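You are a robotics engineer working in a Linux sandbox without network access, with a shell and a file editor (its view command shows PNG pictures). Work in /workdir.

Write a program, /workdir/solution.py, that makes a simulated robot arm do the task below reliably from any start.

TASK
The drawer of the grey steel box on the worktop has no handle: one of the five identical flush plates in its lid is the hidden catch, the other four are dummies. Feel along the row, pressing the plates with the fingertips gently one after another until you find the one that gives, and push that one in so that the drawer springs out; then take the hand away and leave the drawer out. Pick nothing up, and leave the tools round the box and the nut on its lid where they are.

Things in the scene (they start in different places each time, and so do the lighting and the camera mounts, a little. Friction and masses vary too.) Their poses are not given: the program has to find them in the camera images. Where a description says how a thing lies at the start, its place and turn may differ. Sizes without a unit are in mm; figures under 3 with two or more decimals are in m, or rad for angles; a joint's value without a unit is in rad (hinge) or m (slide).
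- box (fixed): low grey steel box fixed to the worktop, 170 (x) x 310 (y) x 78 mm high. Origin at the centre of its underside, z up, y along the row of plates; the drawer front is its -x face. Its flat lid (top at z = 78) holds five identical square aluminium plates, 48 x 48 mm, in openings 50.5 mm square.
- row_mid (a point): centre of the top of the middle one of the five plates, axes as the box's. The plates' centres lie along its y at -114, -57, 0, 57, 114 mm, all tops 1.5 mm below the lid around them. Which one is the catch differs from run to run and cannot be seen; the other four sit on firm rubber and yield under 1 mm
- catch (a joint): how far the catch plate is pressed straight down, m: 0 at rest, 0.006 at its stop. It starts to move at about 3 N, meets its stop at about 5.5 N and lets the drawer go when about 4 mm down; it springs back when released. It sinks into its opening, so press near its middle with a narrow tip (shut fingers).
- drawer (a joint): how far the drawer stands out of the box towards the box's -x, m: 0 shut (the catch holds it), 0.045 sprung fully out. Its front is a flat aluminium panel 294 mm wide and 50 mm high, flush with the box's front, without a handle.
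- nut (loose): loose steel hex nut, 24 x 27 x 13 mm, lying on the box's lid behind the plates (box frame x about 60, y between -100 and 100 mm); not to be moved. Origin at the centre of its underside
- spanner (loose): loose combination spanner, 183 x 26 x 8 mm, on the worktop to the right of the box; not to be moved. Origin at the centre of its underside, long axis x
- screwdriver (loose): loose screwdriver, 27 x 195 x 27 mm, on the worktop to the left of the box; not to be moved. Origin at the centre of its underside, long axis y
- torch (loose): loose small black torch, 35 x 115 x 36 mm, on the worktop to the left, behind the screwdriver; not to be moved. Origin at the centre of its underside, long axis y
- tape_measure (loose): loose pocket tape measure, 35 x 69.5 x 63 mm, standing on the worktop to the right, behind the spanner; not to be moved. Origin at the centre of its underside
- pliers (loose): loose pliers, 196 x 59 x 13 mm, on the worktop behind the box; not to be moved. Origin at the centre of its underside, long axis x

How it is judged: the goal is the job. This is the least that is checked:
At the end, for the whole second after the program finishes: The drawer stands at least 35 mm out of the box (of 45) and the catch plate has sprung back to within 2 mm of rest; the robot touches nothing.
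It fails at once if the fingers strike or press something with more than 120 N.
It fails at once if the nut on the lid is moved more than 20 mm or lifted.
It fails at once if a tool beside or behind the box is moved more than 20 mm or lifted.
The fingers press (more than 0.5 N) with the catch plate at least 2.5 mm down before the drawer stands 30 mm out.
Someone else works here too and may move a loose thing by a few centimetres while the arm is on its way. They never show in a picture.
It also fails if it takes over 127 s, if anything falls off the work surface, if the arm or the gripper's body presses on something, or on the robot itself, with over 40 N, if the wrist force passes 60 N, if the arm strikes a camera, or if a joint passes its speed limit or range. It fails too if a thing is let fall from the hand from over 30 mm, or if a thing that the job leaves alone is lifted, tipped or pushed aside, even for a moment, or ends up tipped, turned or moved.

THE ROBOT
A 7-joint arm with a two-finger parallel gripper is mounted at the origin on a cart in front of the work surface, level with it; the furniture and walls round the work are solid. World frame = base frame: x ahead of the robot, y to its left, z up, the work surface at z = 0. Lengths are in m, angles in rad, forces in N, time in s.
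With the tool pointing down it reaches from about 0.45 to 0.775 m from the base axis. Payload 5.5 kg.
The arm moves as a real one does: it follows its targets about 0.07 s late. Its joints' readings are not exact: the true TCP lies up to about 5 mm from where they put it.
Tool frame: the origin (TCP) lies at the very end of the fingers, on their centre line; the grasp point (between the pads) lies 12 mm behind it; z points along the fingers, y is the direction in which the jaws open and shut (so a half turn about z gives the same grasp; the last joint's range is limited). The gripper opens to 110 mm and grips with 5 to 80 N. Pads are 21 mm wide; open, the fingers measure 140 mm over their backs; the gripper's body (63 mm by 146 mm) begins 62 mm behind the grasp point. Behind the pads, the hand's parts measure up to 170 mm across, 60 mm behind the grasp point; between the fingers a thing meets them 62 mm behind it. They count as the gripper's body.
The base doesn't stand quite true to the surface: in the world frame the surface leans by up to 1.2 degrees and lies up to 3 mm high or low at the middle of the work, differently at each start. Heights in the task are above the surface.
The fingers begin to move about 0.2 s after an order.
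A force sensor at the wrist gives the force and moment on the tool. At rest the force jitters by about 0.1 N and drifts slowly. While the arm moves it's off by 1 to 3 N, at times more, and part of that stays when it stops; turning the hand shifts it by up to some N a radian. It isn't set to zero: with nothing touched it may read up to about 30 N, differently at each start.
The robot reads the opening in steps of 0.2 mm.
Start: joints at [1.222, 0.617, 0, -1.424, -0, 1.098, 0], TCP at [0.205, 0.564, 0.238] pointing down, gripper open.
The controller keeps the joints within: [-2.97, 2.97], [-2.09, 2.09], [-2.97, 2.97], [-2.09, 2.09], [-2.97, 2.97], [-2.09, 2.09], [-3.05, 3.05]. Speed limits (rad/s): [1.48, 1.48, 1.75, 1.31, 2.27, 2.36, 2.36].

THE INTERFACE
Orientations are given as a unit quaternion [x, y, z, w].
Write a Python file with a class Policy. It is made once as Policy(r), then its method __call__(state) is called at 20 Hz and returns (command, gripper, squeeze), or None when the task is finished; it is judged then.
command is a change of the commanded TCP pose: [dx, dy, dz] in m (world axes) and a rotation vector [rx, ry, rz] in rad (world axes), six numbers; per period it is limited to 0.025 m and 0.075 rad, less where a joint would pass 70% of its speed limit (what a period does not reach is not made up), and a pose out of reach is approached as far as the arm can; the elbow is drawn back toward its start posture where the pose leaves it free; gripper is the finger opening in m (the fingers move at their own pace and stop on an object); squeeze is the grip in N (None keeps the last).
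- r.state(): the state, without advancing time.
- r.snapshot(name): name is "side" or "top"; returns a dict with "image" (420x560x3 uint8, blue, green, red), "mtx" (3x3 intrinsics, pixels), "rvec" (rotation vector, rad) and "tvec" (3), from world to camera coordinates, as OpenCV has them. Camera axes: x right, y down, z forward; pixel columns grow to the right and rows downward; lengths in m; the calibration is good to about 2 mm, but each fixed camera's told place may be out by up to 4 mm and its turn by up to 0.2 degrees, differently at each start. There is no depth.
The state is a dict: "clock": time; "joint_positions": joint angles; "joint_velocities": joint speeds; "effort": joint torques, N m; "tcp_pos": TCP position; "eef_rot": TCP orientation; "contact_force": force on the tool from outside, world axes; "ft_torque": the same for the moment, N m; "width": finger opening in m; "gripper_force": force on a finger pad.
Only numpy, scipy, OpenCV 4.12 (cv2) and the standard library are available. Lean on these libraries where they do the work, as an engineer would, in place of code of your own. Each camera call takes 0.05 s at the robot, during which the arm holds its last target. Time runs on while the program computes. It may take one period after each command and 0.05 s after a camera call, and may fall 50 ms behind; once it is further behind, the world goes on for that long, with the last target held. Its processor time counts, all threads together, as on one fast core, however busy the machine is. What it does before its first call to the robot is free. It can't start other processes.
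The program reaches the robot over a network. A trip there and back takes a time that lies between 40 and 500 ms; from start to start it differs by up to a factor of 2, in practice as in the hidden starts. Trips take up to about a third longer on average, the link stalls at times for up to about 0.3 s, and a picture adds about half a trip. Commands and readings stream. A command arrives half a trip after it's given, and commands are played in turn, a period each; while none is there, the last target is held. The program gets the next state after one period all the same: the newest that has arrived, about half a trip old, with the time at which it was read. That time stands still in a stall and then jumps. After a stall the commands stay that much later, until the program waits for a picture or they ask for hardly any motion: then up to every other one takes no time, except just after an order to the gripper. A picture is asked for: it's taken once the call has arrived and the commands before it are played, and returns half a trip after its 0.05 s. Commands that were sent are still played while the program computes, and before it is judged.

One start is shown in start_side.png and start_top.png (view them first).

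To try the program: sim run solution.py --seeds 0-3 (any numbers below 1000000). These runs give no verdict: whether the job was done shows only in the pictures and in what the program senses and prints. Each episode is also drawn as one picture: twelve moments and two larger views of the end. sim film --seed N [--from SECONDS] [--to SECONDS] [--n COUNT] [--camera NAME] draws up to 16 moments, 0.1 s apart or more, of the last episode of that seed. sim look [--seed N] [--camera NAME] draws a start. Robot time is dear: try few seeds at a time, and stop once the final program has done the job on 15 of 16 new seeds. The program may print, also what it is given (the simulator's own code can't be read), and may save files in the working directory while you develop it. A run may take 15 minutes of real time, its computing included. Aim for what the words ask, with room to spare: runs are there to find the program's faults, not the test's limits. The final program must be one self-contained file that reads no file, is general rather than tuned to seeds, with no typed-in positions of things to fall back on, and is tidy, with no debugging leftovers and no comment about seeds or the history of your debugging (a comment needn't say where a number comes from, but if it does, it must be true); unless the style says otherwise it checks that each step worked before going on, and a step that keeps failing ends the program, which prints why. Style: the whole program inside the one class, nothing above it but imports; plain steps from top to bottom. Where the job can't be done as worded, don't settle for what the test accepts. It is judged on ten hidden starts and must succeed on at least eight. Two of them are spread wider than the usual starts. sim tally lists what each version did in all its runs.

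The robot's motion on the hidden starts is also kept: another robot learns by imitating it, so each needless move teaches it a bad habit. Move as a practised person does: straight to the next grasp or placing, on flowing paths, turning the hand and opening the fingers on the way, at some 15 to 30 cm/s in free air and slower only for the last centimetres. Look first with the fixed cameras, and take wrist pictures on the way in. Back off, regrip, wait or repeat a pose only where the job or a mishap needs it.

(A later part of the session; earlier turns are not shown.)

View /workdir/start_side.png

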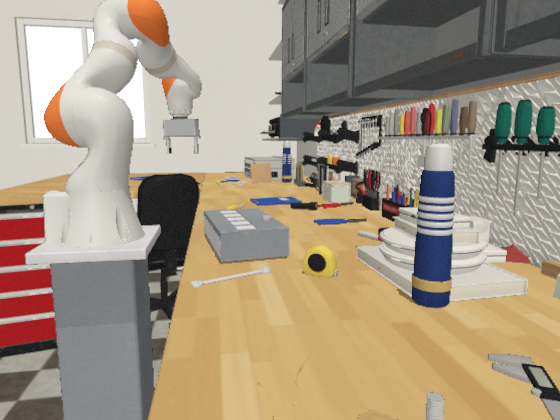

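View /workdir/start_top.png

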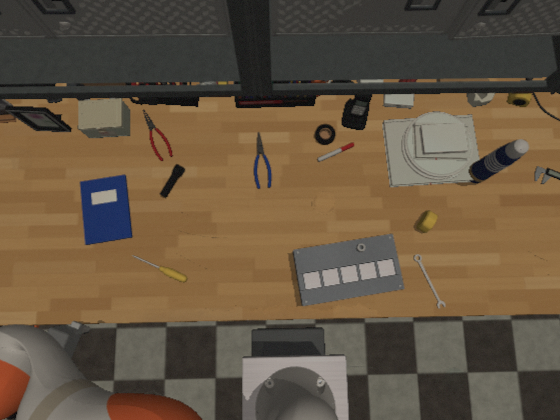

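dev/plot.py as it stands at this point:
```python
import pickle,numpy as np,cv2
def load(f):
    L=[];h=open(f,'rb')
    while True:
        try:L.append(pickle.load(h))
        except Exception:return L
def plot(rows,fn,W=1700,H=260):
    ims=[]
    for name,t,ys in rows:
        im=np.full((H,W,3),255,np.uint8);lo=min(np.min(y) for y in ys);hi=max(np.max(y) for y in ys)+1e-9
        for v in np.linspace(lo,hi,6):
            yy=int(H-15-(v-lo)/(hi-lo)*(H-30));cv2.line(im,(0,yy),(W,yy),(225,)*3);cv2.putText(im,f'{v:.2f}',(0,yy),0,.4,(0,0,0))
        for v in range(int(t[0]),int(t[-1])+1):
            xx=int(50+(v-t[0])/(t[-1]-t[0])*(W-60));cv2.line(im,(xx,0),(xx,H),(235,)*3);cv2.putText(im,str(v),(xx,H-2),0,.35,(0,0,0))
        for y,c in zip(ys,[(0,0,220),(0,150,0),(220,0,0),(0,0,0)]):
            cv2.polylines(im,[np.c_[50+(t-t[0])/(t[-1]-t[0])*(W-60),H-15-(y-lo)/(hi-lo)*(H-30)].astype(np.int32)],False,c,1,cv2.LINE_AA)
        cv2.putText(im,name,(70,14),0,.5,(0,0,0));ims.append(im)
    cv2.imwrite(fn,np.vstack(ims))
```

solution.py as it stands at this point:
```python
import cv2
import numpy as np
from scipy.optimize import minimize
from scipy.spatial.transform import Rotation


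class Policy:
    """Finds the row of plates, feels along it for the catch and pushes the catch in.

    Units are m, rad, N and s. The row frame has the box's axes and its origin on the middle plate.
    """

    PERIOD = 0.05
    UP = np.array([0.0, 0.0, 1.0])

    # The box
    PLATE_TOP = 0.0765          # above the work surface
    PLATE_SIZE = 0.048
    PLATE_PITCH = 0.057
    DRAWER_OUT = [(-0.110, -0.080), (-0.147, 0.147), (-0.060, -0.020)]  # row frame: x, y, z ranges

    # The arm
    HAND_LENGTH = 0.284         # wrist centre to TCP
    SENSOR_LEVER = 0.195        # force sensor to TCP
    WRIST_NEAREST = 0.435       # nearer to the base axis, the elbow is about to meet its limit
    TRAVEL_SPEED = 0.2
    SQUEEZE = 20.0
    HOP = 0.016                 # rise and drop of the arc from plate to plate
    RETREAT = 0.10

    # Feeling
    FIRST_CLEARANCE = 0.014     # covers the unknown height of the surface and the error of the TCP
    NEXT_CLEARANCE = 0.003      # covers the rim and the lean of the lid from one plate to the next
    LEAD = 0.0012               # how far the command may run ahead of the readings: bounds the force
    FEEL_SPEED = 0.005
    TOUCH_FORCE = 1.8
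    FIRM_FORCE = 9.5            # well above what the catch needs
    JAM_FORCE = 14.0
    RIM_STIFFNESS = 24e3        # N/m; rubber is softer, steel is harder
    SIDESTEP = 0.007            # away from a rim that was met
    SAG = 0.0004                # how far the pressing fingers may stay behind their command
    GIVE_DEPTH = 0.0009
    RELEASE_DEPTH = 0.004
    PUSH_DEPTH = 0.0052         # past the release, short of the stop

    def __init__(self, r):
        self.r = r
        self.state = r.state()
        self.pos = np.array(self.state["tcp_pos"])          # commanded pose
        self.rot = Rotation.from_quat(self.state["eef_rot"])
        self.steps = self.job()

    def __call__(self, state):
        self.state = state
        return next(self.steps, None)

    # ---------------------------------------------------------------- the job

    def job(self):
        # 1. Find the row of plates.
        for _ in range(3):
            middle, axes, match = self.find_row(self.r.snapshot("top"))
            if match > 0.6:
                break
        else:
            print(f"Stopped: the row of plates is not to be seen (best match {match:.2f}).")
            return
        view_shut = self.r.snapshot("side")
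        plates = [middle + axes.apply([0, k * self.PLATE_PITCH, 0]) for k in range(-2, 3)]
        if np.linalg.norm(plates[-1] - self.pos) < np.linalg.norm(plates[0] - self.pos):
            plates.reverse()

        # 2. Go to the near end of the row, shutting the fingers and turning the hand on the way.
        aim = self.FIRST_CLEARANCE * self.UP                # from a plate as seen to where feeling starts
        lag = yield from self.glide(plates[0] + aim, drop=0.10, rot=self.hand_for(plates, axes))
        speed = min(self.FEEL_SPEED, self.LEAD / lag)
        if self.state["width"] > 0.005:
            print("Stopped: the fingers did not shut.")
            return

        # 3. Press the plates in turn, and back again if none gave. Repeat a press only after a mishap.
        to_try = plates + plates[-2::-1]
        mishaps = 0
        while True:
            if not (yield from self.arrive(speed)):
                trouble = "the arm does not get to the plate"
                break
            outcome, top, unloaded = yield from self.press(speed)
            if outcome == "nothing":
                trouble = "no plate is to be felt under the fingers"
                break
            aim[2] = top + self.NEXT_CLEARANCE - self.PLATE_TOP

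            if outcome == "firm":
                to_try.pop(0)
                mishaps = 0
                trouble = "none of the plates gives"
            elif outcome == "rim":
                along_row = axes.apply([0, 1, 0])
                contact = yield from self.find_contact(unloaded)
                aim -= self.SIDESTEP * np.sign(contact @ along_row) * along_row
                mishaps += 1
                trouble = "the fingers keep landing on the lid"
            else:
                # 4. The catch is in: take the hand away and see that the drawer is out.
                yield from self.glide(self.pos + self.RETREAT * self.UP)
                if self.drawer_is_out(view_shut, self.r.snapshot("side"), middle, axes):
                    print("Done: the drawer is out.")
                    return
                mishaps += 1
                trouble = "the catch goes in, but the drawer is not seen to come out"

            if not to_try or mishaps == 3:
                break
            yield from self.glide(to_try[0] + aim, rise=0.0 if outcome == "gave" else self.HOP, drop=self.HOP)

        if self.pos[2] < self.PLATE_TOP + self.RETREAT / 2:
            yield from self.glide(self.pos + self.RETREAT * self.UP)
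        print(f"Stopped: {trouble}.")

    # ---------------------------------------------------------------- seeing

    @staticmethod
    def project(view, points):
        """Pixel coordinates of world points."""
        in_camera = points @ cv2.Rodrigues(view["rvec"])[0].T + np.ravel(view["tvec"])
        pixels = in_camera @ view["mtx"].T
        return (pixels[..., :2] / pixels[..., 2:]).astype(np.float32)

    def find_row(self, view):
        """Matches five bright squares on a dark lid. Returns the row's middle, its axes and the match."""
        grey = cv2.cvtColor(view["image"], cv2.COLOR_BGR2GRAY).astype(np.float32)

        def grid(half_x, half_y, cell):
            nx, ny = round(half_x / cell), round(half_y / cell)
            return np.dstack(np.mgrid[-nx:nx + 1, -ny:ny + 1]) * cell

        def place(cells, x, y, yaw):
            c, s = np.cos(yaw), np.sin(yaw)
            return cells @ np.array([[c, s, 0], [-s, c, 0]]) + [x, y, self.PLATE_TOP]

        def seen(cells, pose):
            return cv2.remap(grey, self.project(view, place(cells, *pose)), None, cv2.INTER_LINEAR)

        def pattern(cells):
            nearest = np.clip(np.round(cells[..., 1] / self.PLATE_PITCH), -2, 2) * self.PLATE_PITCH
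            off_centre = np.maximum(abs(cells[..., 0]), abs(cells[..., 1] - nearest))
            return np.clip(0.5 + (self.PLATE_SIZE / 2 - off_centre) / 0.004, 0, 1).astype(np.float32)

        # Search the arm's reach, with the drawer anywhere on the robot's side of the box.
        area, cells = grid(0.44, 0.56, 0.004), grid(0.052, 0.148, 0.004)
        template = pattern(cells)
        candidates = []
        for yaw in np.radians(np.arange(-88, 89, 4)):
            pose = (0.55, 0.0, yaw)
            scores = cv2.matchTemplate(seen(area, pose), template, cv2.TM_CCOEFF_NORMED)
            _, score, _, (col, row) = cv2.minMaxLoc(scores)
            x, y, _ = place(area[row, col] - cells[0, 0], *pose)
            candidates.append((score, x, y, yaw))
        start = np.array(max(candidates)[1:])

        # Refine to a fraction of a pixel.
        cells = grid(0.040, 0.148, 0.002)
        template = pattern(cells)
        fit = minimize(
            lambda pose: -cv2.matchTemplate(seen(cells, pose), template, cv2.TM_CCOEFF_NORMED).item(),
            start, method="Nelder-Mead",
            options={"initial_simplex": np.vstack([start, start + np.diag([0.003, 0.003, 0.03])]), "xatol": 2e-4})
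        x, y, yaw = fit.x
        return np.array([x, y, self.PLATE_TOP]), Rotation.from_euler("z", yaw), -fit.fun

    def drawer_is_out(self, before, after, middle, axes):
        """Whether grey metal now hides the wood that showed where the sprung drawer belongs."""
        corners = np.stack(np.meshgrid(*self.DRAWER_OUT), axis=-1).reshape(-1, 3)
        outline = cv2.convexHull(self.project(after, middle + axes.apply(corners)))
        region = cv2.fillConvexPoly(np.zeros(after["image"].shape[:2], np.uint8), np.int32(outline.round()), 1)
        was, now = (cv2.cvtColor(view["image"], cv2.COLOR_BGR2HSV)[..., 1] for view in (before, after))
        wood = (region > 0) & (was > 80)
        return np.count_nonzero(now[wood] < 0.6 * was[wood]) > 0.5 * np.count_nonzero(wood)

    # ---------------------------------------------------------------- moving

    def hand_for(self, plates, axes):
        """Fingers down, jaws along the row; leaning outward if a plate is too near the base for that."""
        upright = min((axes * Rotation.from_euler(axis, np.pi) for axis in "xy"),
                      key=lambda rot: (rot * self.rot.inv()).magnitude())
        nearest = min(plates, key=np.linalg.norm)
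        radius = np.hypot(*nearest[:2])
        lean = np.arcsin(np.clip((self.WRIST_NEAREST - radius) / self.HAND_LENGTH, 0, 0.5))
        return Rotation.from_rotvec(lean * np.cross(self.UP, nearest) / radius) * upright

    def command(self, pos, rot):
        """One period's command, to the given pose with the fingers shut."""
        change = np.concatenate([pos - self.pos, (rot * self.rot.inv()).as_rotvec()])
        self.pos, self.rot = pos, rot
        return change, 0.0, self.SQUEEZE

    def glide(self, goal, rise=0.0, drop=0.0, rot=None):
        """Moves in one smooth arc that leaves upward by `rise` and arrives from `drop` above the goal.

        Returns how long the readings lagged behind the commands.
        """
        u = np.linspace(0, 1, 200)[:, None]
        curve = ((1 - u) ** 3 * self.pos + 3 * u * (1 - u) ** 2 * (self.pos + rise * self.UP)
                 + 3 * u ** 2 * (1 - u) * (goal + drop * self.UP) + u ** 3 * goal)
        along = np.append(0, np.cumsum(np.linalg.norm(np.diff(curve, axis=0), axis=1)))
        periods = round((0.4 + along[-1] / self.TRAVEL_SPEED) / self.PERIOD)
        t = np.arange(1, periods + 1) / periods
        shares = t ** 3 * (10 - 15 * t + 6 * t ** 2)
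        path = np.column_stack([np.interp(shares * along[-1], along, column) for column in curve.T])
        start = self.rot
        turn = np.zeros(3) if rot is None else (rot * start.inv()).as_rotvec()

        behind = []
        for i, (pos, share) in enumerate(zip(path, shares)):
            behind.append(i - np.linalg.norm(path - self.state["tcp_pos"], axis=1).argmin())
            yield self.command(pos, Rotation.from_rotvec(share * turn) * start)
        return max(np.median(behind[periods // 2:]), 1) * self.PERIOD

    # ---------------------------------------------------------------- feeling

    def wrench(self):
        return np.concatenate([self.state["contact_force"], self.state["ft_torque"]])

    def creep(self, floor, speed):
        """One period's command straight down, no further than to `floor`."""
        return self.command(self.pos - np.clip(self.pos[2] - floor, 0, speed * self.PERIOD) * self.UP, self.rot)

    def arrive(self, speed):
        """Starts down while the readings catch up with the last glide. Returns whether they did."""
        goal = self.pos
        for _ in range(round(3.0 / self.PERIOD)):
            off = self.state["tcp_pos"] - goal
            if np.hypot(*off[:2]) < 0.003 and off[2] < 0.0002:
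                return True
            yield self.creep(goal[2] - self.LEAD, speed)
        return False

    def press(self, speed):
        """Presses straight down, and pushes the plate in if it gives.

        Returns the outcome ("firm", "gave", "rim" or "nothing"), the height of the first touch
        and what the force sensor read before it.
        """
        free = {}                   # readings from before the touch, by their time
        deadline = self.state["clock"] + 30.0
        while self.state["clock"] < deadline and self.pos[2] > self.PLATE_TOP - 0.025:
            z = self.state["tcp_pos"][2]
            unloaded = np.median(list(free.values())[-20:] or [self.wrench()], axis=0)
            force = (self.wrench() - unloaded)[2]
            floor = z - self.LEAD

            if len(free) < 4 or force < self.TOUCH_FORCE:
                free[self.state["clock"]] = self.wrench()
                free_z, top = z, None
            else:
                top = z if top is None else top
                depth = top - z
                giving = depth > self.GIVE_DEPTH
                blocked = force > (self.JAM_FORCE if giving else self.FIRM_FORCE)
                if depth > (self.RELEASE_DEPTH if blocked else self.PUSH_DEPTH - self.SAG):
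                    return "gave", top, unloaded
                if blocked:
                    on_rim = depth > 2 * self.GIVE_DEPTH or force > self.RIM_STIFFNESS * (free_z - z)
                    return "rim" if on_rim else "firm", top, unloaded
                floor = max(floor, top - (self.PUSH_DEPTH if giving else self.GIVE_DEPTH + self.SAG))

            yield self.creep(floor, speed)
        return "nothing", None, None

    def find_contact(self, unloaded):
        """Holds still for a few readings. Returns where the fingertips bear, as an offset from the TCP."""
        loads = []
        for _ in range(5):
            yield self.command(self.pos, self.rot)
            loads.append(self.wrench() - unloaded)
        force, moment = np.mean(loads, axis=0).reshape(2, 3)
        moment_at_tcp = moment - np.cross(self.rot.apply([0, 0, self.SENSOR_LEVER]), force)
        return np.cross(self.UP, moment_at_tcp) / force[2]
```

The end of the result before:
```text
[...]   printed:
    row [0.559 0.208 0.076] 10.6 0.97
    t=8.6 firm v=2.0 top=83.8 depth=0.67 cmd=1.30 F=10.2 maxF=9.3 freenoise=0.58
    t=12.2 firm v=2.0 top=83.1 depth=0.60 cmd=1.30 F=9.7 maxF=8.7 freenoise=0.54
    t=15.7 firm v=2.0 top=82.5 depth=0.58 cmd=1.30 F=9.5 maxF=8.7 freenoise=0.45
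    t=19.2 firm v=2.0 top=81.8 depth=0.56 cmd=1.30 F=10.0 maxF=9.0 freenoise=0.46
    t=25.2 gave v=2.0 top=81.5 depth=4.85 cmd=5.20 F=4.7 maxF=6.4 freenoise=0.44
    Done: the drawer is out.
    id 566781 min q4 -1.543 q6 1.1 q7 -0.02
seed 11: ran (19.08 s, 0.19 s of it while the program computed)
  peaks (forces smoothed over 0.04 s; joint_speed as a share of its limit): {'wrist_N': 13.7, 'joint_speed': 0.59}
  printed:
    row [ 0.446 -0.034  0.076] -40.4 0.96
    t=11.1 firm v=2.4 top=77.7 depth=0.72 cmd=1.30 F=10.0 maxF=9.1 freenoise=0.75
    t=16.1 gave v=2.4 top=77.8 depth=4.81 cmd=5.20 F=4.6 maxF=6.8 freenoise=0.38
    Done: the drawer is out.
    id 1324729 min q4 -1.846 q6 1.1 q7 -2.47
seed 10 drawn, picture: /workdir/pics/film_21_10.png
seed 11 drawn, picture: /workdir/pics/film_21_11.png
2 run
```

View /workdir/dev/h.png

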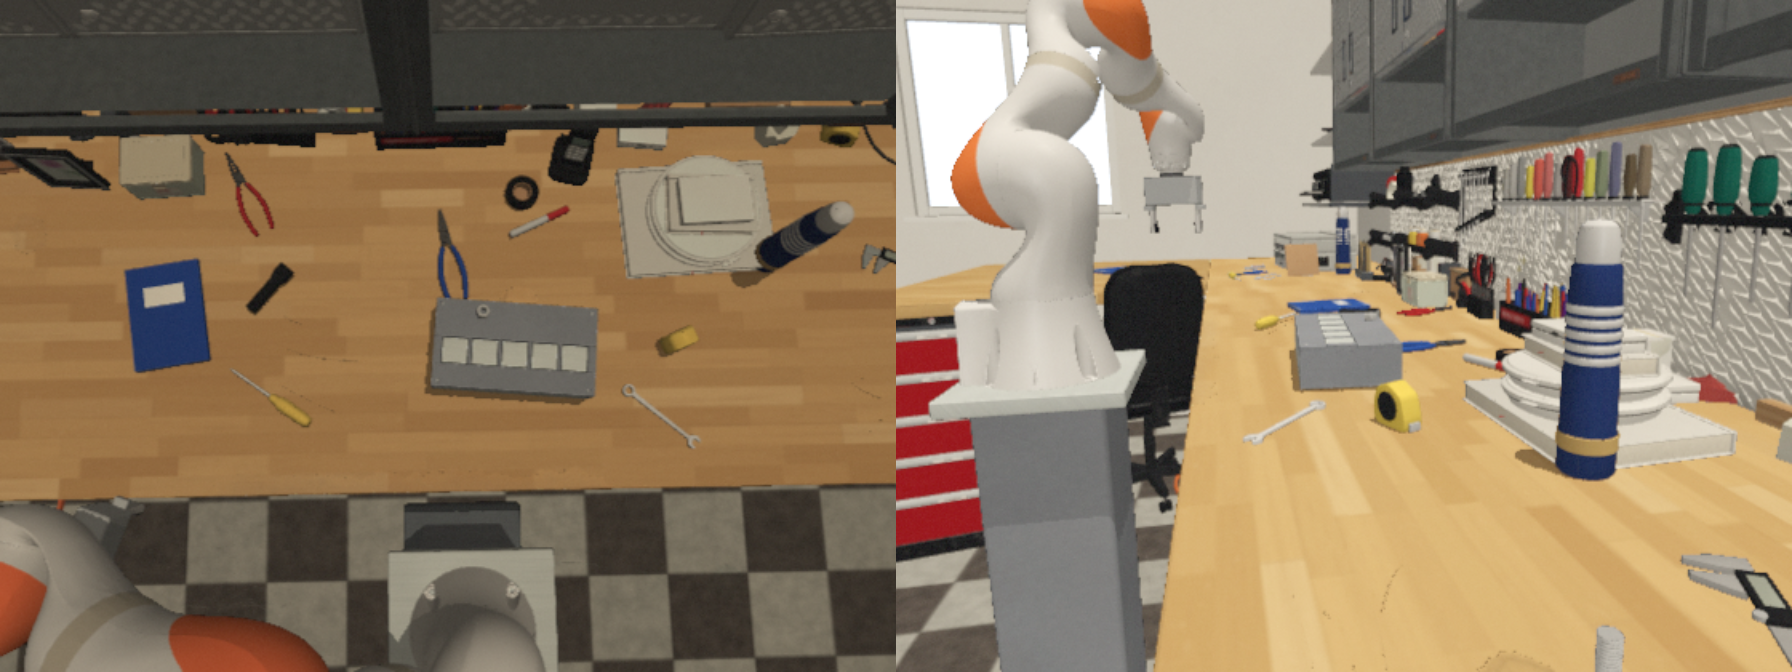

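```bash
cd /workdir/dev; python3 - <<'E'
from plot import *
import glob
np.set_printoptions(suppress=True,precision=2,linewidth=150)
for f in glob.glob('L*.log'):
    L=load(f)
    if 24.5<L[-1][2]['clock']<25.5:break
t=np.array([l[2]['clock'] for l in L])
c=np.array([l[1] for l in L])*1e3;p=np.array([l[2]['tcp_pos'] for l in L])*1e3;F=np.array([l[2]['contact_force'] for l in L]);M=np.array([l[2]['ft_torque'] for l in L])
plot([('z',t,[np.minimum(c[:,2],95),np.minimum(p[:,2],95)]),('F',t,list(np.clip(F-F[0],-10,20).T)),('M',t,list((M-M[0]).T))],'p.png',H=350)
for i in range(len(L)):
    if 19.2<t[i]<21.6:print(t[i],c[i,2].round(2),p[i,2].round(2),F[i]-F[0])
E
```

View /workdir/dev/p.png

```text
19.2167 74.86 76.06 [-0.21 -0.57 -0.81]
19.2667 74.74 75.81 [-0.39 -0.4  -0.02]
19.3167 74.62 75.69 [-0.02 -0.55 -0.21]
19.35 74.5 75.62 [-0.28 -0.48 -0.05]
19.4167 74.38 75.47 [-0.15 -0.69  0.09]
19.4333 74.26 75.43 [-0.21 -0.56  0.05]
19.5167 74.14 75.24 [-0.07 -0.59 -0.16]
19.5667 74.02 75.12 [-0.05 -0.31 -0.17]
19.6083 73.9 75.02 [-0.19 -0.48 -0.07]
19.65 73.78 74.93 [ 0.07 -0.53 -0.  ]
19.7167 73.66 74.8 [ 0.07 -0.39 -0.02]
19.7667 73.54 74.68 [ 0.1  -0.57  0.1 ]
19.8 73.42 74.6 [ 0.12 -0.59 -0.09]
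19.8583 73.3 74.46 [ 0.2  -0.35 -0.16]
19.9083 73.18 74.34 [ 0.02 -0.21 -0.02]
19.9667 73.06 74.2 [-0.2  -0.14  0.13]
20.0 72.94 74.12 [-0.07  0.08  0.37]
20.0667 72.82 73.96 [-0.03 -0.02 -0.1 ]
20.1 72.7 73.88 [ 0.02 -0.29 -0.26]
20.1667 72.58 73.72 [-0.05 -0.22 -0.17]
20.2167 72.46 73.6 [-0.2  -0.2  -0.16]
20.2583 72.34 73.5 [-0.19 -0.45 -0.11]
20.3167 72.22 73.36 [-0.43 -0.14 -0.23]
20.3583 72.1 73.26 [-0.39 -0.12 -0.23]
20.4083 71.98 73.14 [-0.36 -0.17 -0.18]
20.4667 71.86 73.0 [-0.28 -0.26 -0.36]
20.5083 71.74 72.9 [-0.4  -0.22 -0.06]
20.5583 71.62 72.79 [-0.3  -0.04  1.05]
20.6 71.51 72.71 [-1.16 -0.05  4.79]
20.6667 71.41 72.58 [-1.24 -0.21  4.41]
20.7083 71.41 72.49 [-1.17 -0.28  4.3 ]
20.7667 71.41 72.35 [-1.7  -0.15  4.77]
20.8167 71.41 72.23 [-1.39 -0.52  4.55]
20.8667 71.41 72.11 [-1.1  -0.95  4.47]
20.9167 71.41 71.99 [-1.   -0.84  4.43]
20.9583 71.41 71.9 [-1.25 -0.39  5.04]
21.0167 71.29 71.76 [-1.12  0.03  4.17]
21.0583 71.17 71.66 [-1.18 -0.49  4.48]
21.1167 71.05 71.55 [-1.09 -0.6   4.54]
21.1667 70.93 71.5 [-1.08 -0.72  4.43]
21.2167 70.81 71.48 [-1.15 -0.98  4.69]
21.2583 70.69 71.48 [-1.26 -0.92  4.7 ]
21.3 70.57 71.48 [-1.27 -0.99  4.71]
21.3583 70.45 71.49 [-1.23 -0.88  4.68]
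21.4167 70.33 71.48 [-1.28 -0.91  4.87]
21.4667 70.22 71.42 [-1.29 -0.69  4.69]
21.525 70.1 71.3 [-1.   -0.95  4.65]
21.5417 70.06 71.26 [-1.57 -0.82  5.07]
```

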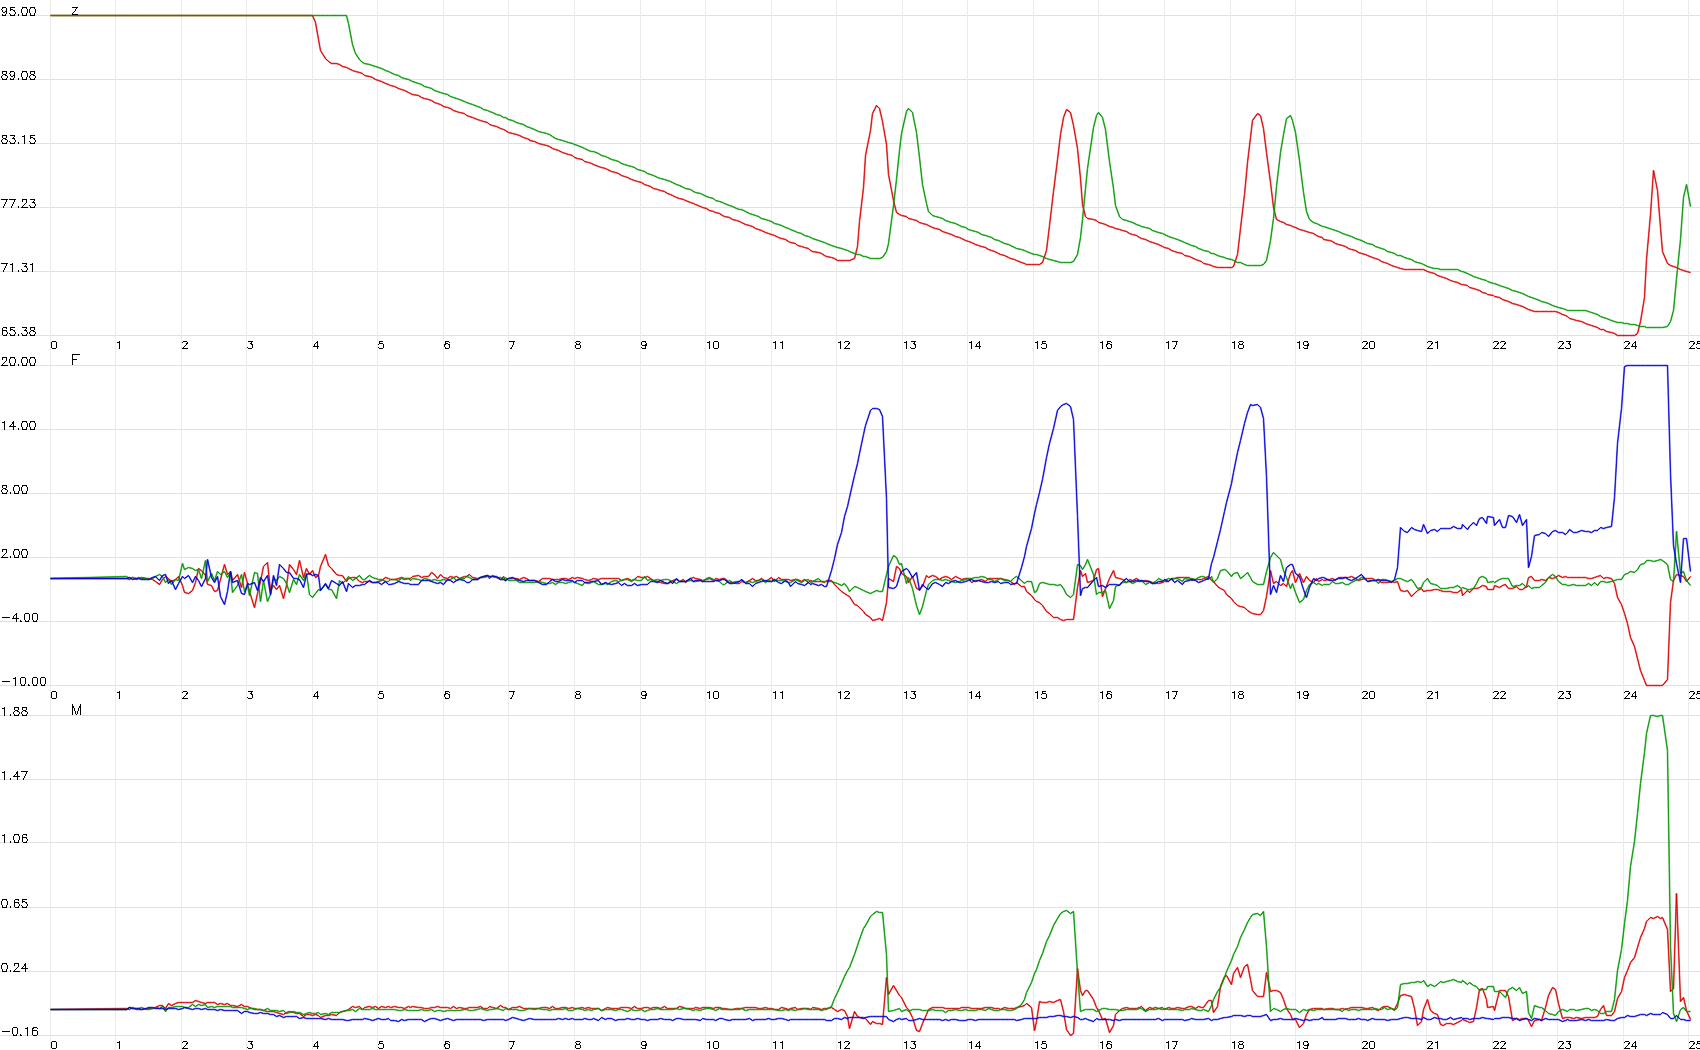

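```bash
cd /workdir; python3 - <<'E'
s=open('solution.py').read()
a=s.index("        free = {}  ");b=s.index("    def find_contact")
s=s[:a]+'''        free = {}                   # readings from before the touch, by their time
        sunk = False                # stays set, for the force dips when the drawer is let go
        deadline = self.state["clock"] + 30.0
        while self.state["clock"] < deadline and self.pos[2] > self.PLATE_TOP - 0.025:
            z = self.state["tcp_pos"][2]
            unloaded = np.median(list(free.values())[-20:] or [self.wrench()], axis=0)
            force = (self.wrench() - unloaded)[2]

            if not sunk and (len(free) < 4 or force < self.TOUCH_FORCE):
                free[self.state["clock"]] = self.wrench()
                free_z, top = z, None
                floor = z - self.LEAD
            elif not sunk:
                top = z if top is None else top
                if force > self.FIRM_FORCE:
                    on_rim = force > self.RIM_STIFFNESS * (free_z - z)
                    return "rim" if on_rim else "firm", top, unloaded
                sunk = top - z > self.SUNK_DEPTH
                floor = z - self.LEAD / 2
            else:
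                jammed = force > self.JAM_FORCE
                if top - z > (self.RELEASE_DEPTH if jammed else self.PUSH_DEPTH - self.SAG):
                    return "gave", top, unloaded
                if jammed:
                    return "rim", top, unloaded
                floor = max(z - self.LEAD, top - self.PUSH_DEPTH)

            yield self.creep(floor, speed)
        return "nothing", None, None

'''+s[b:]
s=s.replace("    GIVE_DEPTH = 0.0009\n","    SUNK_DEPTH = 0.0012         # more than a dummy yields\n")
s=s.replace("LEAD = 0.0012 ","LEAD = 0.001  ").replace("NEXT_CLEARANCE = 0.003 ","NEXT_CLEARANCE = 0.0028")
s=s.replace("    TRAVEL_SPEED = 0.2\n","    TRAVEL_SPEED = 0.2\n    TURN_SPEED = 0.75\n")
s=s.replace('''        upright = min((axes * Rotation.from_euler(axis, np.pi) for axis in "xy"),
                      key=lambda rot: (rot * self.rot.inv()).magnitude())
''','''        # Of the two ways round, take the one nearer to where the base's swing alone turns the hand.
        swing = np.arctan2(plates[2][1], plates[2][0]) - np.arctan2(self.pos[1], self.pos[0])
        swung = Rotation.from_euler("z", swing) * self.rot
        upright = min((axes * Rotation.from_euler(axis, np.pi) for axis in "xy"),
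                      key=lambda rot: (rot * swung.inv()).magnitude())
''')
s=s.replace('''        periods = round((0.4 + along[-1] / self.TRAVEL_SPEED) / self.PERIOD)
''','''        start = self.rot
        turn = np.zeros(3) if rot is None else (rot * start.inv()).as_rotvec()

        duration = 0.4 + max(along[-1] / self.TRAVEL_SPEED, np.linalg.norm(turn) / self.TURN_SPEED)
        periods = round(duration / self.PERIOD)
''')
s=s.replace('''for column in curve.T])
        start = self.rot
        turn = np.zeros(3) if rot is None else (rot * start.inv()).as_rotvec()
''','''for column in curve.T])
''')
open('solution.py','w').write(s)
E
rm dev/*.log; cat solution.py dev/log_tail.py > dev/logged.py; sim run dev/logged.py --seeds 2-5
```

```text
seed 2: ran (18.26 s, 0.17 s of it while the program computed)
  peaks (forces smoothed over 0.04 s; joint_speed as a share of its limit): {'wrist_N': 6.21, 'joint_speed': 0.38}
  printed:
    row [ 0.489 -0.104  0.076] -37.6 0.94
    t=15.3 gave v=2.0 top=77.9 depth=4.82 cmd=5.20 F=4.5 maxF=6.1 freenoise=0.54
    Done: the drawer is out.
    id 65687 min q4 -1.879 q6 1.1 q7 0.63
seed 3: ran (29.02 s, 0.18 s of it while the program computed)
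  peaks (forces smoothed over 0.04 s; joint_speed as a share of its limit): {'wrist_N': 12.96, 'joint_speed': 0.38}
  printed:
    row [ 0.436 -0.041  0.076] -0.6 0.95
    t=13.8 firm v=2.0 top=73.6 depth=0.67 cmd=1.08 F=10.5 maxF=9.2 freenoise=0.81
    t=16.9 firm v=2.0 top=73.2 depth=0.60 cmd=1.00 F=9.6 maxF=8.2 freenoise=0.37
    t=20.1 firm v=2.0 top=72.8 depth=0.58 cmd=0.97 F=10.5 maxF=9.4 freenoise=0.34
    t=26.1 gave v=2.0 top=72.8 depth=4.86 cmd=5.20 F=4.0 maxF=5.9 freenoise=0.60
    Done: the drawer is out.
    id 799744 min q4 -2.023 q6 1.1 q7 -0.22
seed 4: ran (18.04 s, 0.16 s of it while the program computed)
  peaks (forces smoothed over 0.04 s; joint_speed as a share of its limit): {'wrist_N': 6.38, 'joint_speed': 0.35}
  printed:
    row [0.489 0.051 0.076] 18.5 0.84
    t=14.8 gave v=1.7 top=82.9 depth=4.86 cmd=5.20 F=4.8 maxF=6.4 freenoise=0.54
    Done: the drawer is out.
    id 1988189 min q4 -1.903 q6 1.1 q7 0.0
seed 5: ran (29.34 s, 0.17 s of it while the program computed)
  peaks (forces smoothed over 0.04 s; joint_speed as a share of its limit): {'wrist_N': 12.2, 'joint_speed': 0.3}
  printed:
    row [0.525 0.163 0.076] 5.8 0.93
    t=9.0 firm v=2.0 top=82.6 depth=0.63 cmd=1.05 F=10.4 maxF=9.3 freenoise=0.73
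    t=12.6 firm v=2.0 top=81.5 depth=0.61 cmd=1.04 F=9.8 maxF=8.9 freenoise=0.75
    t=16.3 firm v=2.0 top=80.4 depth=0.61 cmd=1.03 F=9.7 maxF=8.7 freenoise=0.82
    t=19.8 firm v=2.0 top=79.4 depth=0.62 cmd=1.04 F=10.6 maxF=9.4 freenoise=0.64
    t=26.4 gave v=2.0 top=78.6 depth=4.87 cmd=5.20 F=4.5 maxF=6.4 freenoise=0.36
    Done: the drawer is out.
    id 391617 min q4 -1.71 q6 1.1 q7 -0.01
seed 2 drawn, picture: /workdir/pics/film_25_2.png
seed 3 drawn, picture: /workdir/pics/film_25_3.png
seed 4 drawn, picture: /workdir/pics/film_25_4.png
seed 5 drawn, picture: /workdir/pics/film_25_5.png
4 run
```

View /workdir/pics/film_25_3.png

```bash
cd /workdir/dev; python3 - <<'E'
from plot import *
import glob
L=load('L391617.log')
t=np.array([l[2]['clock'] for l in L])
c=np.array([l[1] for l in L])*1e3;p=np.array([l[2]['tcp_pos'] for l in L])*1e3;F=np.array([l[2]['contact_force'] for l in L])
v=np.r_[0,np.linalg.norm(np.diff(c,axis=0),axis=1)*20]
plot([('z',t,[np.minimum(c[:,2],100),np.minimum(p[:,2],100)]),('F',t,list(np.clip(F-F[0],-10,20).T)),('v',t,[v])],'p.png',H=330)
E
```

View /workdir/dev/p.png

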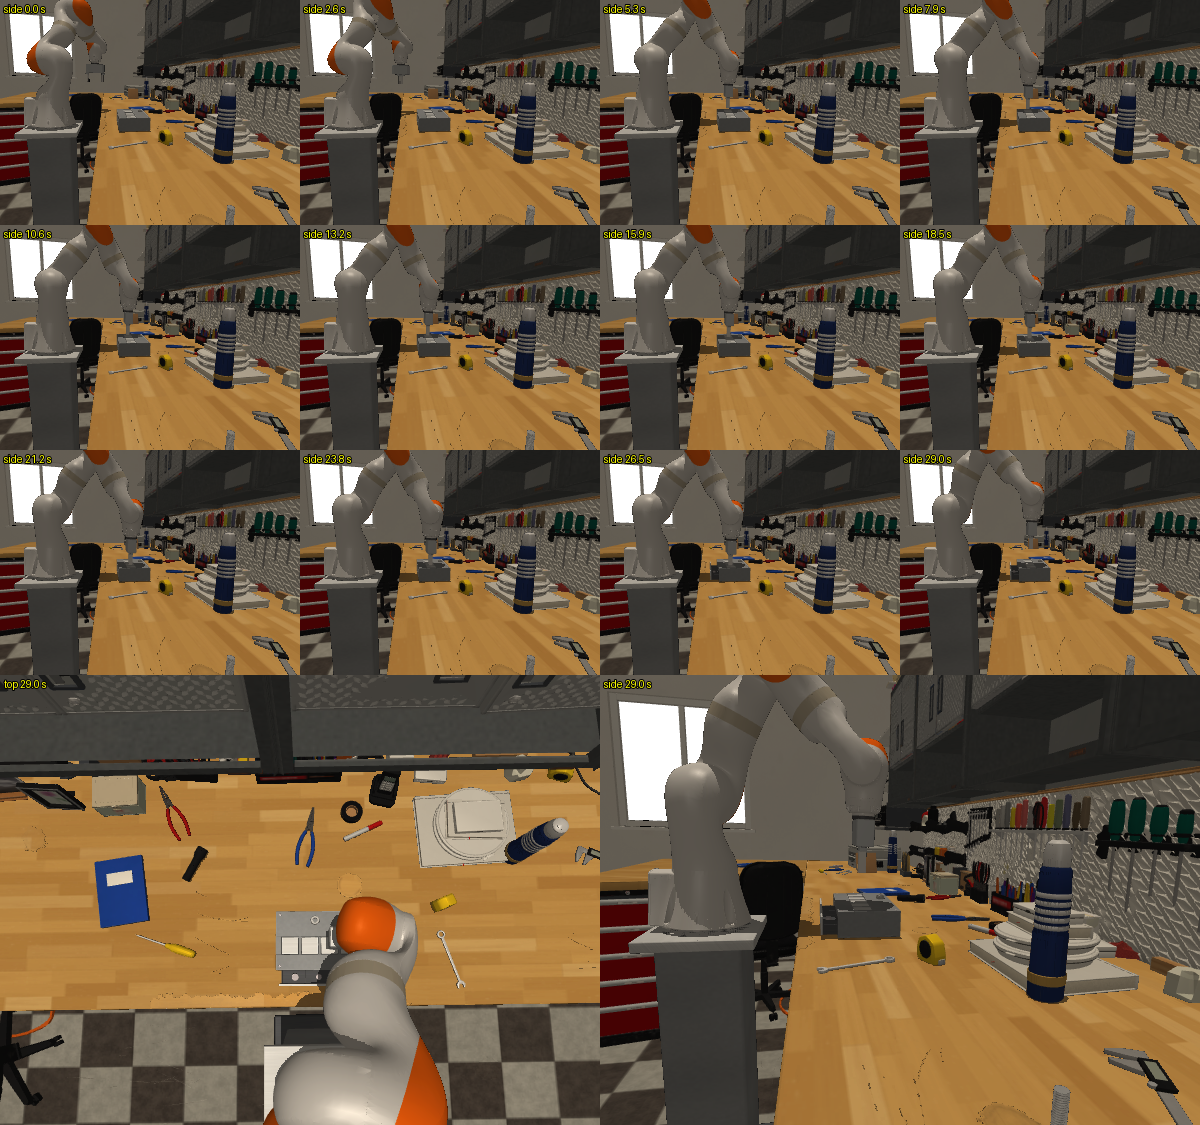

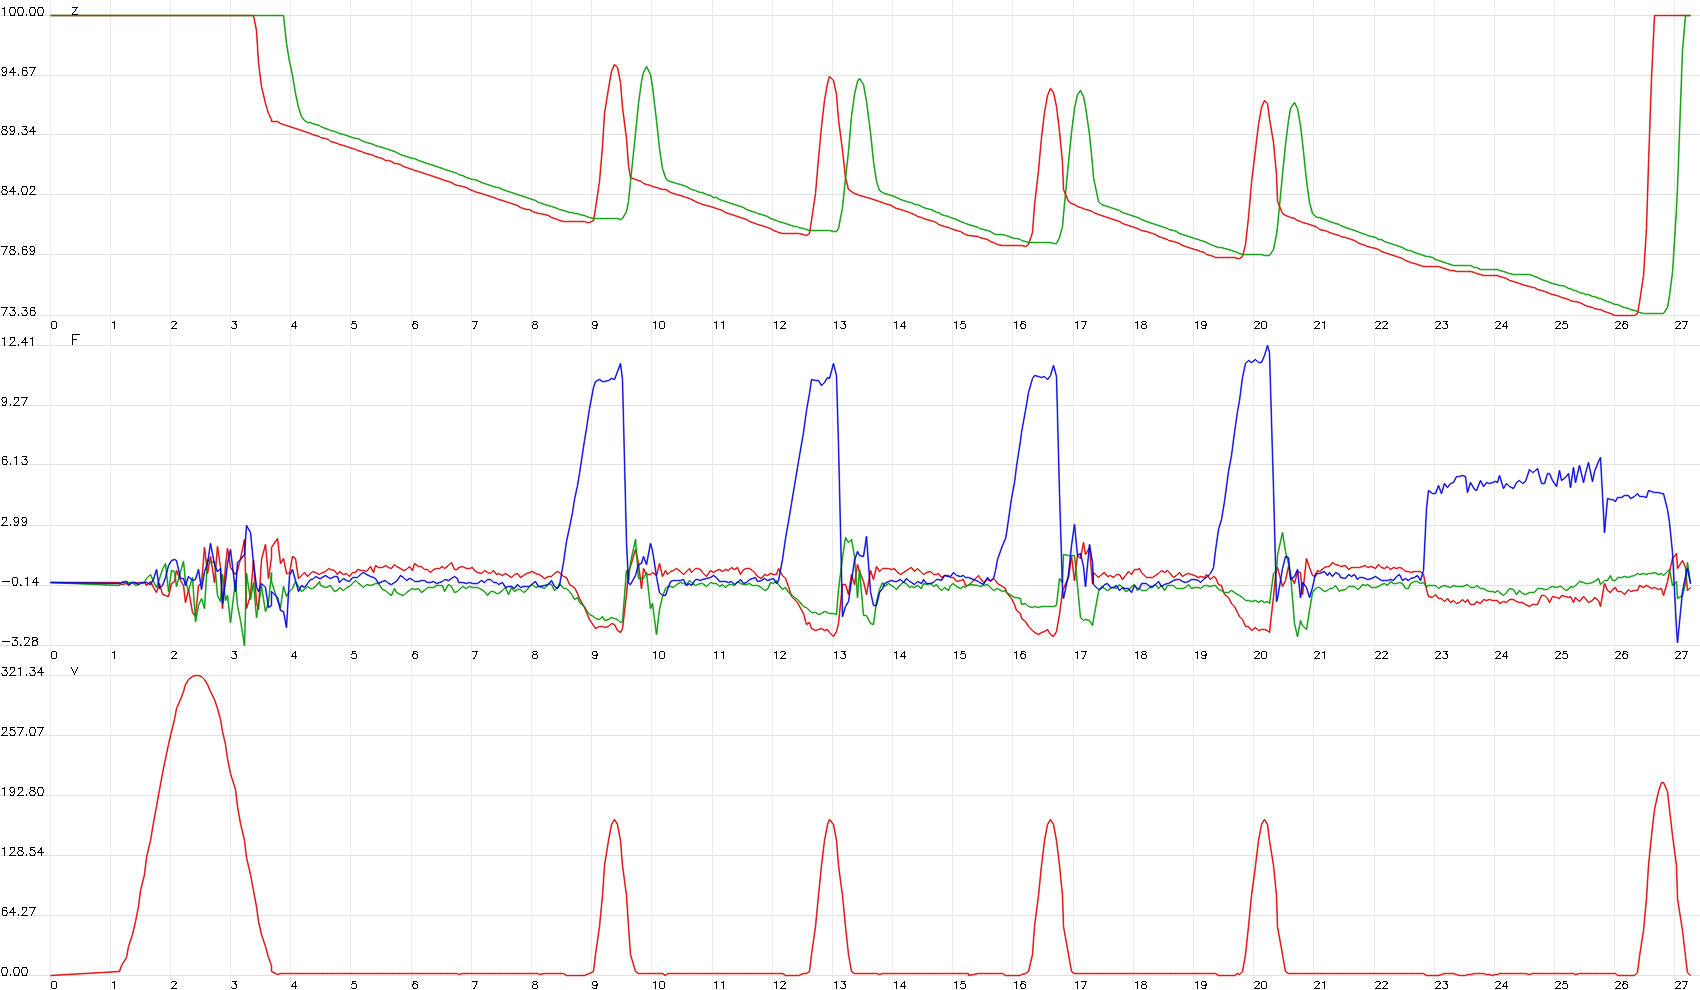

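```bash
cd /workdir; python3 - <<'E'
s=open('solution.py').read()
a=s.index("        # 2. Go to");b=s.index("    # ---------------------------------------------------------------- seeing")
s=s[:a]+'''        # 2. Go to the near end of the row, shutting the fingers and turning the hand on the way.
        lag = yield from self.glide(plates[0] + self.FIRST_CLEARANCE * self.UP, drop=self.RETREAT,
                                    rot=self.hand_for(plates, axes))
        speed = min(self.FEEL_SPEED, self.LEAD / lag)
        if self.state["width"] > 0.005:
            print("Stopped: the fingers did not shut.")
            return

        # 3. Press the plates in turn, and back again if none gave. Repeat a press only after a mishap.
        to_try = [0, 1, 2, 3, 4, 3, 2, 1, 0]
        tops = {}                   # height at which each plate was felt
        sidestep = np.zeros(3)
        mishaps = 0
        while True:
            if not (yield from self.arrive(speed)):
                trouble = "the arm does not get to the plate"
                break
            outcome, top, unloaded = yield from self.press(speed)
            if outcome == "nothing":
                trouble = "no plate is to be felt under the fingers"
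                break
            tops[to_try[0]] = top

            if outcome == "firm":
                to_try.pop(0)
                mishaps = 0
                trouble = "none of the plates gives"
            elif outcome == "rim":
                along_row = axes.apply([0, 1, 0])
                contact = yield from self.find_contact(unloaded)
                sidestep -= self.SIDESTEP * np.sign(contact @ along_row) * along_row
                mishaps += 1
                trouble = "the fingers keep landing on the lid"
            else:
                # 4. The catch is in: take the hand away and see that the drawer is out.
                yield from self.glide(self.pos + self.RETREAT * self.UP)
                if self.drawer_is_out(view_shut, self.r.snapshot("side"), middle, axes):
                    print("Done: the drawer is out.")
                    return
                mishaps += 1
                trouble = "the catch goes in, but the drawer is not seen to come out"

            if not to_try or mishaps == 3:
                break
            goal = plates[to_try[0]] + sidestep
            goal[2] = self.height_above(to_try[0], tops)
            yield from self.glide(goal, rise=0.0 if outcome == "gave" else self.HOP, drop=self.HOP)

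        if self.pos[2] < self.PLATE_TOP + self.RETREAT / 2:
            yield from self.glide(self.pos + self.RETREAT * self.UP)
        print(f"Stopped: {trouble}.")

'''+s[b:]
s=s.replace('''    def wrench(self):
''','''    def height_above(self, plate, tops):
        """A height just clear of the lid at a plate, judged from the plates felt so far."""
        places, heights = zip(*tops.items())
        if len(tops) == 1:
            return heights[0] + self.RIM_CLEARANCE + self.SLOPE_CLEARANCE
        return np.polyval(np.polyfit(places, heights, 1), plate) + self.RIM_CLEARANCE

    def wrench(self):
''')
import re
s=re.sub(r"    NEXT_CLEARANCE.*\n","    RIM_CLEARANCE = 0.0018      # the lid stands 1.5 mm above the plates\n    SLOPE_CLEARANCE = 0.001     # covers the lean of the lid from one plate to the next\n",s)
s=s.replace("SUNK_DEPTH = 0.0012 ","SUNK_DEPTH = 0.001  ")
open('solution.py','w').write(s)
E
cat solution.py dev/log_tail.py > dev/logged.py
sed 's/OFF=0.0/OFF=0.015/' dev/logged.py > dev/offp.py; sed 's/OFF=0.0/OFF=-0.015/' dev/logged.py > dev/offm.py
sed 's/plates\[-1\] - self.pos) < /plates[-1] - self.pos) > /' dev/logged.py > dev/rev.py
echo PLUS; sim run dev/offp.py --seeds 3-4; echo MINUS; sim run dev/offm.py --seeds 10-11; echo REV; sim run dev/rev.py --seeds 11
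```

```text
PLUS
seed 3: ran (37.73 s, 0.18 s of it while the program computed)
  peaks (forces smoothed over 0.04 s; joint_speed as a share of its limit): {'wrist_N': 15.17, 'joint_speed': 0.37}
  printed:
    row [ 0.436 -0.041  0.076] -0.6 0.95
    t=13.6 firm v=2.0 top=73.8 depth=0.66 cmd=1.09 F=9.6 maxF=8.8 freenoise=0.68
    t=16.8 firm v=2.0 top=73.4 depth=0.60 cmd=1.00 F=10.5 maxF=9.1 freenoise=1.32
    t=19.2 firm v=2.0 top=73.1 depth=0.55 cmd=1.01 F=10.4 maxF=9.4 freenoise=1.72
    t=21.5 firm v=2.0 top=73.3 depth=0.75 cmd=1.20 F=9.7 maxF=9.2 freenoise=0.26
    t=24.4 firm v=2.0 top=73.1 depth=0.95 cmd=1.39 F=9.5 maxF=8.7 freenoise=0.34
    t=27.2 firm v=2.0 top=73.3 depth=0.98 cmd=1.38 F=9.8 maxF=9.3 freenoise=0.40
    t=30.0 firm v=2.0 top=73.6 depth=0.89 cmd=1.32 F=9.9 maxF=9.2 freenoise=0.22
    t=32.5 firm v=2.0 top=73.8 depth=0.75 cmd=1.21 F=9.7 maxF=9.2 freenoise=0.32
    t=35.2 firm v=2.0 top=74.2 depth=0.79 cmd=1.25 F=10.0 maxF=9.5 freenoise=0.52
    Stopped: none of the plates gives.
    id 799744 min q4 -2.019 q6 1.1 q7 0.2
seed 4: ran (20.9 s, 0.16 s of it while the program computed)
  peaks (forces smoothed over 0.04 s; joint_speed as a share of its limit): {'wrist_N': 39.46, 'joint_speed': 0.34}
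  printed:
    row [0.489 0.051 0.076] 18.5 0.84
    t=9.8 rim v=1.7 top=84.4 depth=0.12 cmd=0.97 F=10.7 maxF=8.1 freenoise=0.44
    contact [-8.  10.6  0. ]
    t=17.7 gave v=1.7 top=82.9 depth=4.82 cmd=5.20 F=4.3 maxF=6.4 freenoise=0.40
    Done: the drawer is out.
    id 1988189 min q4 -1.897 q6 1.1 q7 0.02
seed 3 drawn, picture: /workdir/pics/film_27_3.png
seed 4 drawn, picture: /workdir/pics/film_27_4.png
2 run
MINUS
seed 10: ran (31.61 s, 0.17 s of it while the program computed)
  peaks (forces smoothed over 0.04 s; joint_speed as a share of its limit): {'wrist_N': 26.06, 'joint_speed': 0.29}
  printed:
    row [0.559 0.208 0.076] 10.6 0.97
    t=8.4 rim v=1.7 top=85.0 depth=0.12 cmd=0.96 F=10.8 maxF=8.7 freenoise=0.50
    contact [ -4.7 -14.8   0. ]
    t=12.7 firm v=1.7 top=83.7 depth=0.60 cmd=1.05 F=9.5 maxF=8.7 freenoise=0.25
    t=16.6 firm v=1.7 top=83.0 depth=0.59 cmd=0.96 F=9.8 maxF=8.3 freenoise=0.26
    t=19.4 firm v=1.7 top=82.4 depth=0.57 cmd=1.01 F=9.9 maxF=9.0 freenoise=0.72
    t=22.2 firm v=1.7 top=81.8 depth=0.64 cmd=1.08 F=10.1 maxF=9.5 freenoise=0.22
    t=28.5 gave v=1.7 top=81.4 depth=4.86 cmd=5.20 F=4.6 maxF=6.5 freenoise=0.70
    Done: the drawer is out.
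    id 566781 min q4 -1.549 q6 1.1 q7 -0.03
seed 11: ran (27.28 s, 0.19 s of it while the program computed)
  peaks (forces smoothed over 0.04 s; joint_speed as a share of its limit): {'wrist_N': 21.43, 'joint_speed': 0.38}
  printed:
    row [ 0.446 -0.034  0.076] -40.4 0.96
    t=11.6 rim v=2.0 top=78.5 depth=0.25 cmd=0.92 F=10.3 maxF=7.7 freenoise=0.47
    contact [-2.6 -8.1  0. ]
    t=14.7 rim v=2.0 top=78.1 depth=0.33 cmd=0.86 F=10.5 maxF=8.5 freenoise=0.27
    contact [ 0.9 -8.8  0. ]
    t=18.3 firm v=2.0 top=78.0 depth=0.84 cmd=1.26 F=10.3 maxF=9.4 freenoise=0.22
    t=24.3 gave v=2.0 top=78.0 depth=4.83 cmd=5.20 F=4.5 maxF=6.4 freenoise=0.26
    Done: the drawer is out.
    id 1324729 min q4 -1.824 q6 1.1 q7 0.66
seed 10 drawn, picture: /workdir/pics/film_29_10.png
seed 11 drawn, picture: /workdir/pics/film_29_11.png
2 run
REV
seed 11: ran (10.87 s, 0.19 s of it while the program computed)
  peaks (forces smoothed over 0.04 s; joint_speed as a share of its limit): {'wrist_N': 2.3, 'joint_speed': 0.46}
  printed:
    row [ 0.446 -0.034  0.076] -40.4 0.96
    Stopped: the arm does not get to the plate.
    id 1324729 min q4 -2.093 q6 1.1 q7 0.22
seed 11 drawn, picture: /workdir/pics/film_30_11.png
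1 run
```

```bash
cd /workdir; python3 - <<'E'
s=open('solution.py').read()
a=s.index("        # 2. Go to");b=s.index("    # ---------------------------------------------------------------- seeing")
s=s[:a]+'''        # 2. Go to the near end of the row, shutting the fingers and turning the hand on the way.
        hand = self.hand_for(plates, axes)
        lag = yield from self.glide(plates[0] + self.FIRST_CLEARANCE * self.UP, hand, drop=self.RETREAT)
        speed = min(self.FEEL_SPEED, self.LEAD / lag)
        if self.state["width"] > 0.005:
            print("Stopped: the fingers did not shut.")
            return

        # 3. Press the plates in turn. The later passes along the row are only for when none gave.
        to_try = [0, 1, 2, 3, 4, 4, 3, 2, 1, 0, 0, 1, 2, 3, 4]
        tops = {}                   # height at which each plate was felt
        along_row = axes.apply([0, 1, 0])
        sidestep = 0.0
        mishaps = 0
        while True:
            plate = to_try[0]
            outcome, top, unloaded = yield from self.press(speed)
            if top is not None:
                tops[plate] = top

            if outcome == "gave":
                # 4. The catch is in: take the hand away and see that the drawer is out.
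                yield from self.glide(self.pos + self.RETREAT * self.UP, hand)
                if self.drawer_is_out(view_shut, self.r.snapshot("side"), middle, axes):
                    print("Done: the drawer is out.")
                    return
            if outcome == "firm":
                to_try.pop(0)
                mishaps = 0
            else:
                mishaps += 1
            if not to_try or mishaps == 3 or outcome == "nothing":
                break

            # Before a plate that held is pressed again, step away from the side that bore the load.
            if to_try[0] == plate and outcome in ("firm", "rim"):
                contact = yield from self.find_contact(unloaded)
                sidestep -= self.SIDESTEP * np.sign(contact @ along_row)
            goal = plates[to_try[0]] + sidestep * along_row
            goal[2] = self.height_above(to_try[0], tops)
            yield from self.glide(goal, hand, rise=0.0 if outcome == "gave" else self.HOP, drop=self.HOP)

        if outcome != "gave":
            yield from self.glide(self.pos + self.RETREAT * self.UP, self.rot)
        print("Stopped: " + {"gave": "the catch goes in, but the drawer is not seen to come out.",
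                             "firm": "none of the plates gives.",
                             "rim": "the fingers keep landing on the lid.",
                             "astray": "the arm does not get to the plate.",
                             "nothing": "no plate is to be felt under the fingers."}[outcome])

'''+s[b:]
a=s.index("    def glide");b=s.index("        along = np.append")
s=s[:a]+'''    def glide(self, goal, rot, rise=0.0, drop=0.0):
        """Moves in one smooth arc that leaves upward by `rise` and arrives from `drop` above the goal.

        The arc swings round the base, which keeps the elbow off its limit.
        Returns how long the readings lagged behind the commands.
        """
        controls = [(np.hypot(x, y), np.arctan2(y, x), z) for x, y, z in
                    (self.pos, self.pos + rise * self.UP, goal + drop * self.UP, goal)]
        radius, bearing, height = BPoly(np.array(controls)[:, None], [0, 1])(np.linspace(0, 1, 200)).T
        curve = np.column_stack([radius * np.cos(bearing), radius * np.sin(bearing), height])
'''+s[b:]
s=s.replace("turn = np.zeros(3) if rot is None else (rot","turn = (rot")
s=s.replace("import numpy as np\n","import numpy as np\nfrom scipy.interpolate import BPoly\n")
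s=s.replace('''        places, heights = zip''','''        if not tops:
            return self.PLATE_TOP + self.FIRST_CLEARANCE
        places, heights = zip''')
s=s.replace('''            yield self.creep(goal[2] - self.LEAD, speed)
        return False
''','''            yield self.creep(goal[2] - self.LEAD, speed)
        self.pos, self.rot = self.pose_read()
        return False
''')
s=s.replace('''        self.pos = np.array(self.state["tcp_pos"])          # commanded pose
        self.rot = Rotation.from_quat(self.state["eef_rot"])
''','''        self.pos, self.rot = self.pose_read()       # the commanded pose
''')
s=s.replace('''    def command(self''','''    def pose_read(self):
        return np.array(self.state["tcp_pos"]), Rotation.from_quat(self.state["eef_rot"])

    def command(self''')
s=s.replace('''("firm", "gave", "rim" or "nothing"), the height of the first touch
        and what the force sensor read before it.
        """
''','''("firm", "gave", "rim", "astray" or "nothing"), the height of the first
        touch and what the force sensor read before it.
        """
        if not (yield from self.arrive(speed)):
            return "astray", None, None

''')
s=s.replace("TRAVEL_SPEED = 0.2\n","TRAVEL_SPEED = 0.19\n")
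open('solution.py','w').write(s)
E
cat > dev/kin.py <<'E'
import sys,numpy as np,itertools
sys.path.insert(0,'/workdir')
from solution import Policy,Rotation
lim=np.array([1.48,1.48,1.75,1.31,2.27,2.36,2.36])
def ik(p,R):
    w=p-R.apply([0,0,.284])-[0,0,.36];d=np.linalg.norm(w)
    q4=-np.arccos((d*d-.3364)/.336);q1=np.arctan2(w[1],w[0])
    q2=np.arctan2(np.hypot(*w[:2]),w[2])-np.arccos((.42**2+d*d-.16)/(.84*d))
    W=(Rotation.from_euler('ZY',[q1,q2-q4]).inv()*R).as_euler('ZYZ')
    return np.array([q1,q2,0,q4,*W])
res=[]
for x,y,yaw in itertools.product((.39,.44,.55,.62),(-.22,-.1,.05,.28),(-60,-40,0,40,60)):
    p=Policy.__new__(Policy);p.state={'tcp_pos':np.array([.205,.5639,.2375]),'eef_rot':[-.573686,.819075,0,0]};p.pos,p.rot=p.pose_read()
    ax=Rotation.from_euler('z',np.radians(yaw));m=np.array([x,y,.0765])
    pl=[m+ax.apply([0,k*.057,0]) for k in range(-2,3)]
    if np.linalg.norm(pl[-1]-p.pos)<np.linalg.norm(pl[0]-p.pos):pl.reverse()
    h=p.hand_for(pl,ax);Q=[];C=[]
    for g,r,d in [(pl[0]+[0,0,.014],0,.1)]+[(q,.016,.016) for q in pl[1:]]+[(pl[-1]+[0,0,.1],0,0)]:
        for c in p.glide(g,h,r,d):Q.append(ik(p.pos,p.rot));C.append(c[0])
    Q=np.array(Q);C=np.array(C);V=abs(np.diff(np.unwrap(Q,axis=0),axis=0))*20/lim
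    res.append((x,y,yaw,Q[:,3].min(),V.max(),V.max(0).argmax()+1,abs(Q[:,6]).max(),np.linalg.norm(C[:,:3],axis=1).max()*20,np.linalg.norm(C[:,3:],axis=1).max(),np.degrees(np.arccos(-h.apply([0,0,1])[2]))))
res=np.array(res);np.set_printoptions(suppress=True,precision=3,linewidth=150)
print(res.min(0),res.max(0),sep='\n');print(res[(res[:,3]<-2.04)|(res[:,4]>.55)|np.isnan(res[:,3])])
E
python3 dev/kin.py
```

```text
[  0.39   -0.22  -60.     -2.029   0.301   1.      0.259   0.24    0.003   0.   ]
[ 0.62   0.28  60.    -1.422  0.892  4.     1.561  0.331  0.062 30.   ]
[[  0.55    0.28  -60.     -1.82    0.601   4.      1.526   0.258   0.062   0.   ]
 [  0.55    0.28  -40.     -1.786   0.552   4.      1.231   0.311   0.058   0.   ]
 [  0.62   -0.22   40.     -1.629   0.616   4.      1.115   0.329   0.01    0.   ]
 [  0.62   -0.22   60.     -1.684   0.725   4.      1.415   0.328   0.003   0.   ]
 [  0.62   -0.1    60.     -1.758   0.585   4.      1.262   0.323   0.004   0.   ]
 [  0.62    0.05  -60.     -1.764   0.551   4.      1.195   0.321   0.05    0.   ]
 [  0.62    0.28  -60.     -1.615   0.892   4.      1.486   0.281   0.062   0.   ]
 [  0.62    0.28  -40.     -1.571   0.764   4.      1.185   0.312   0.054   0.   ]]
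```

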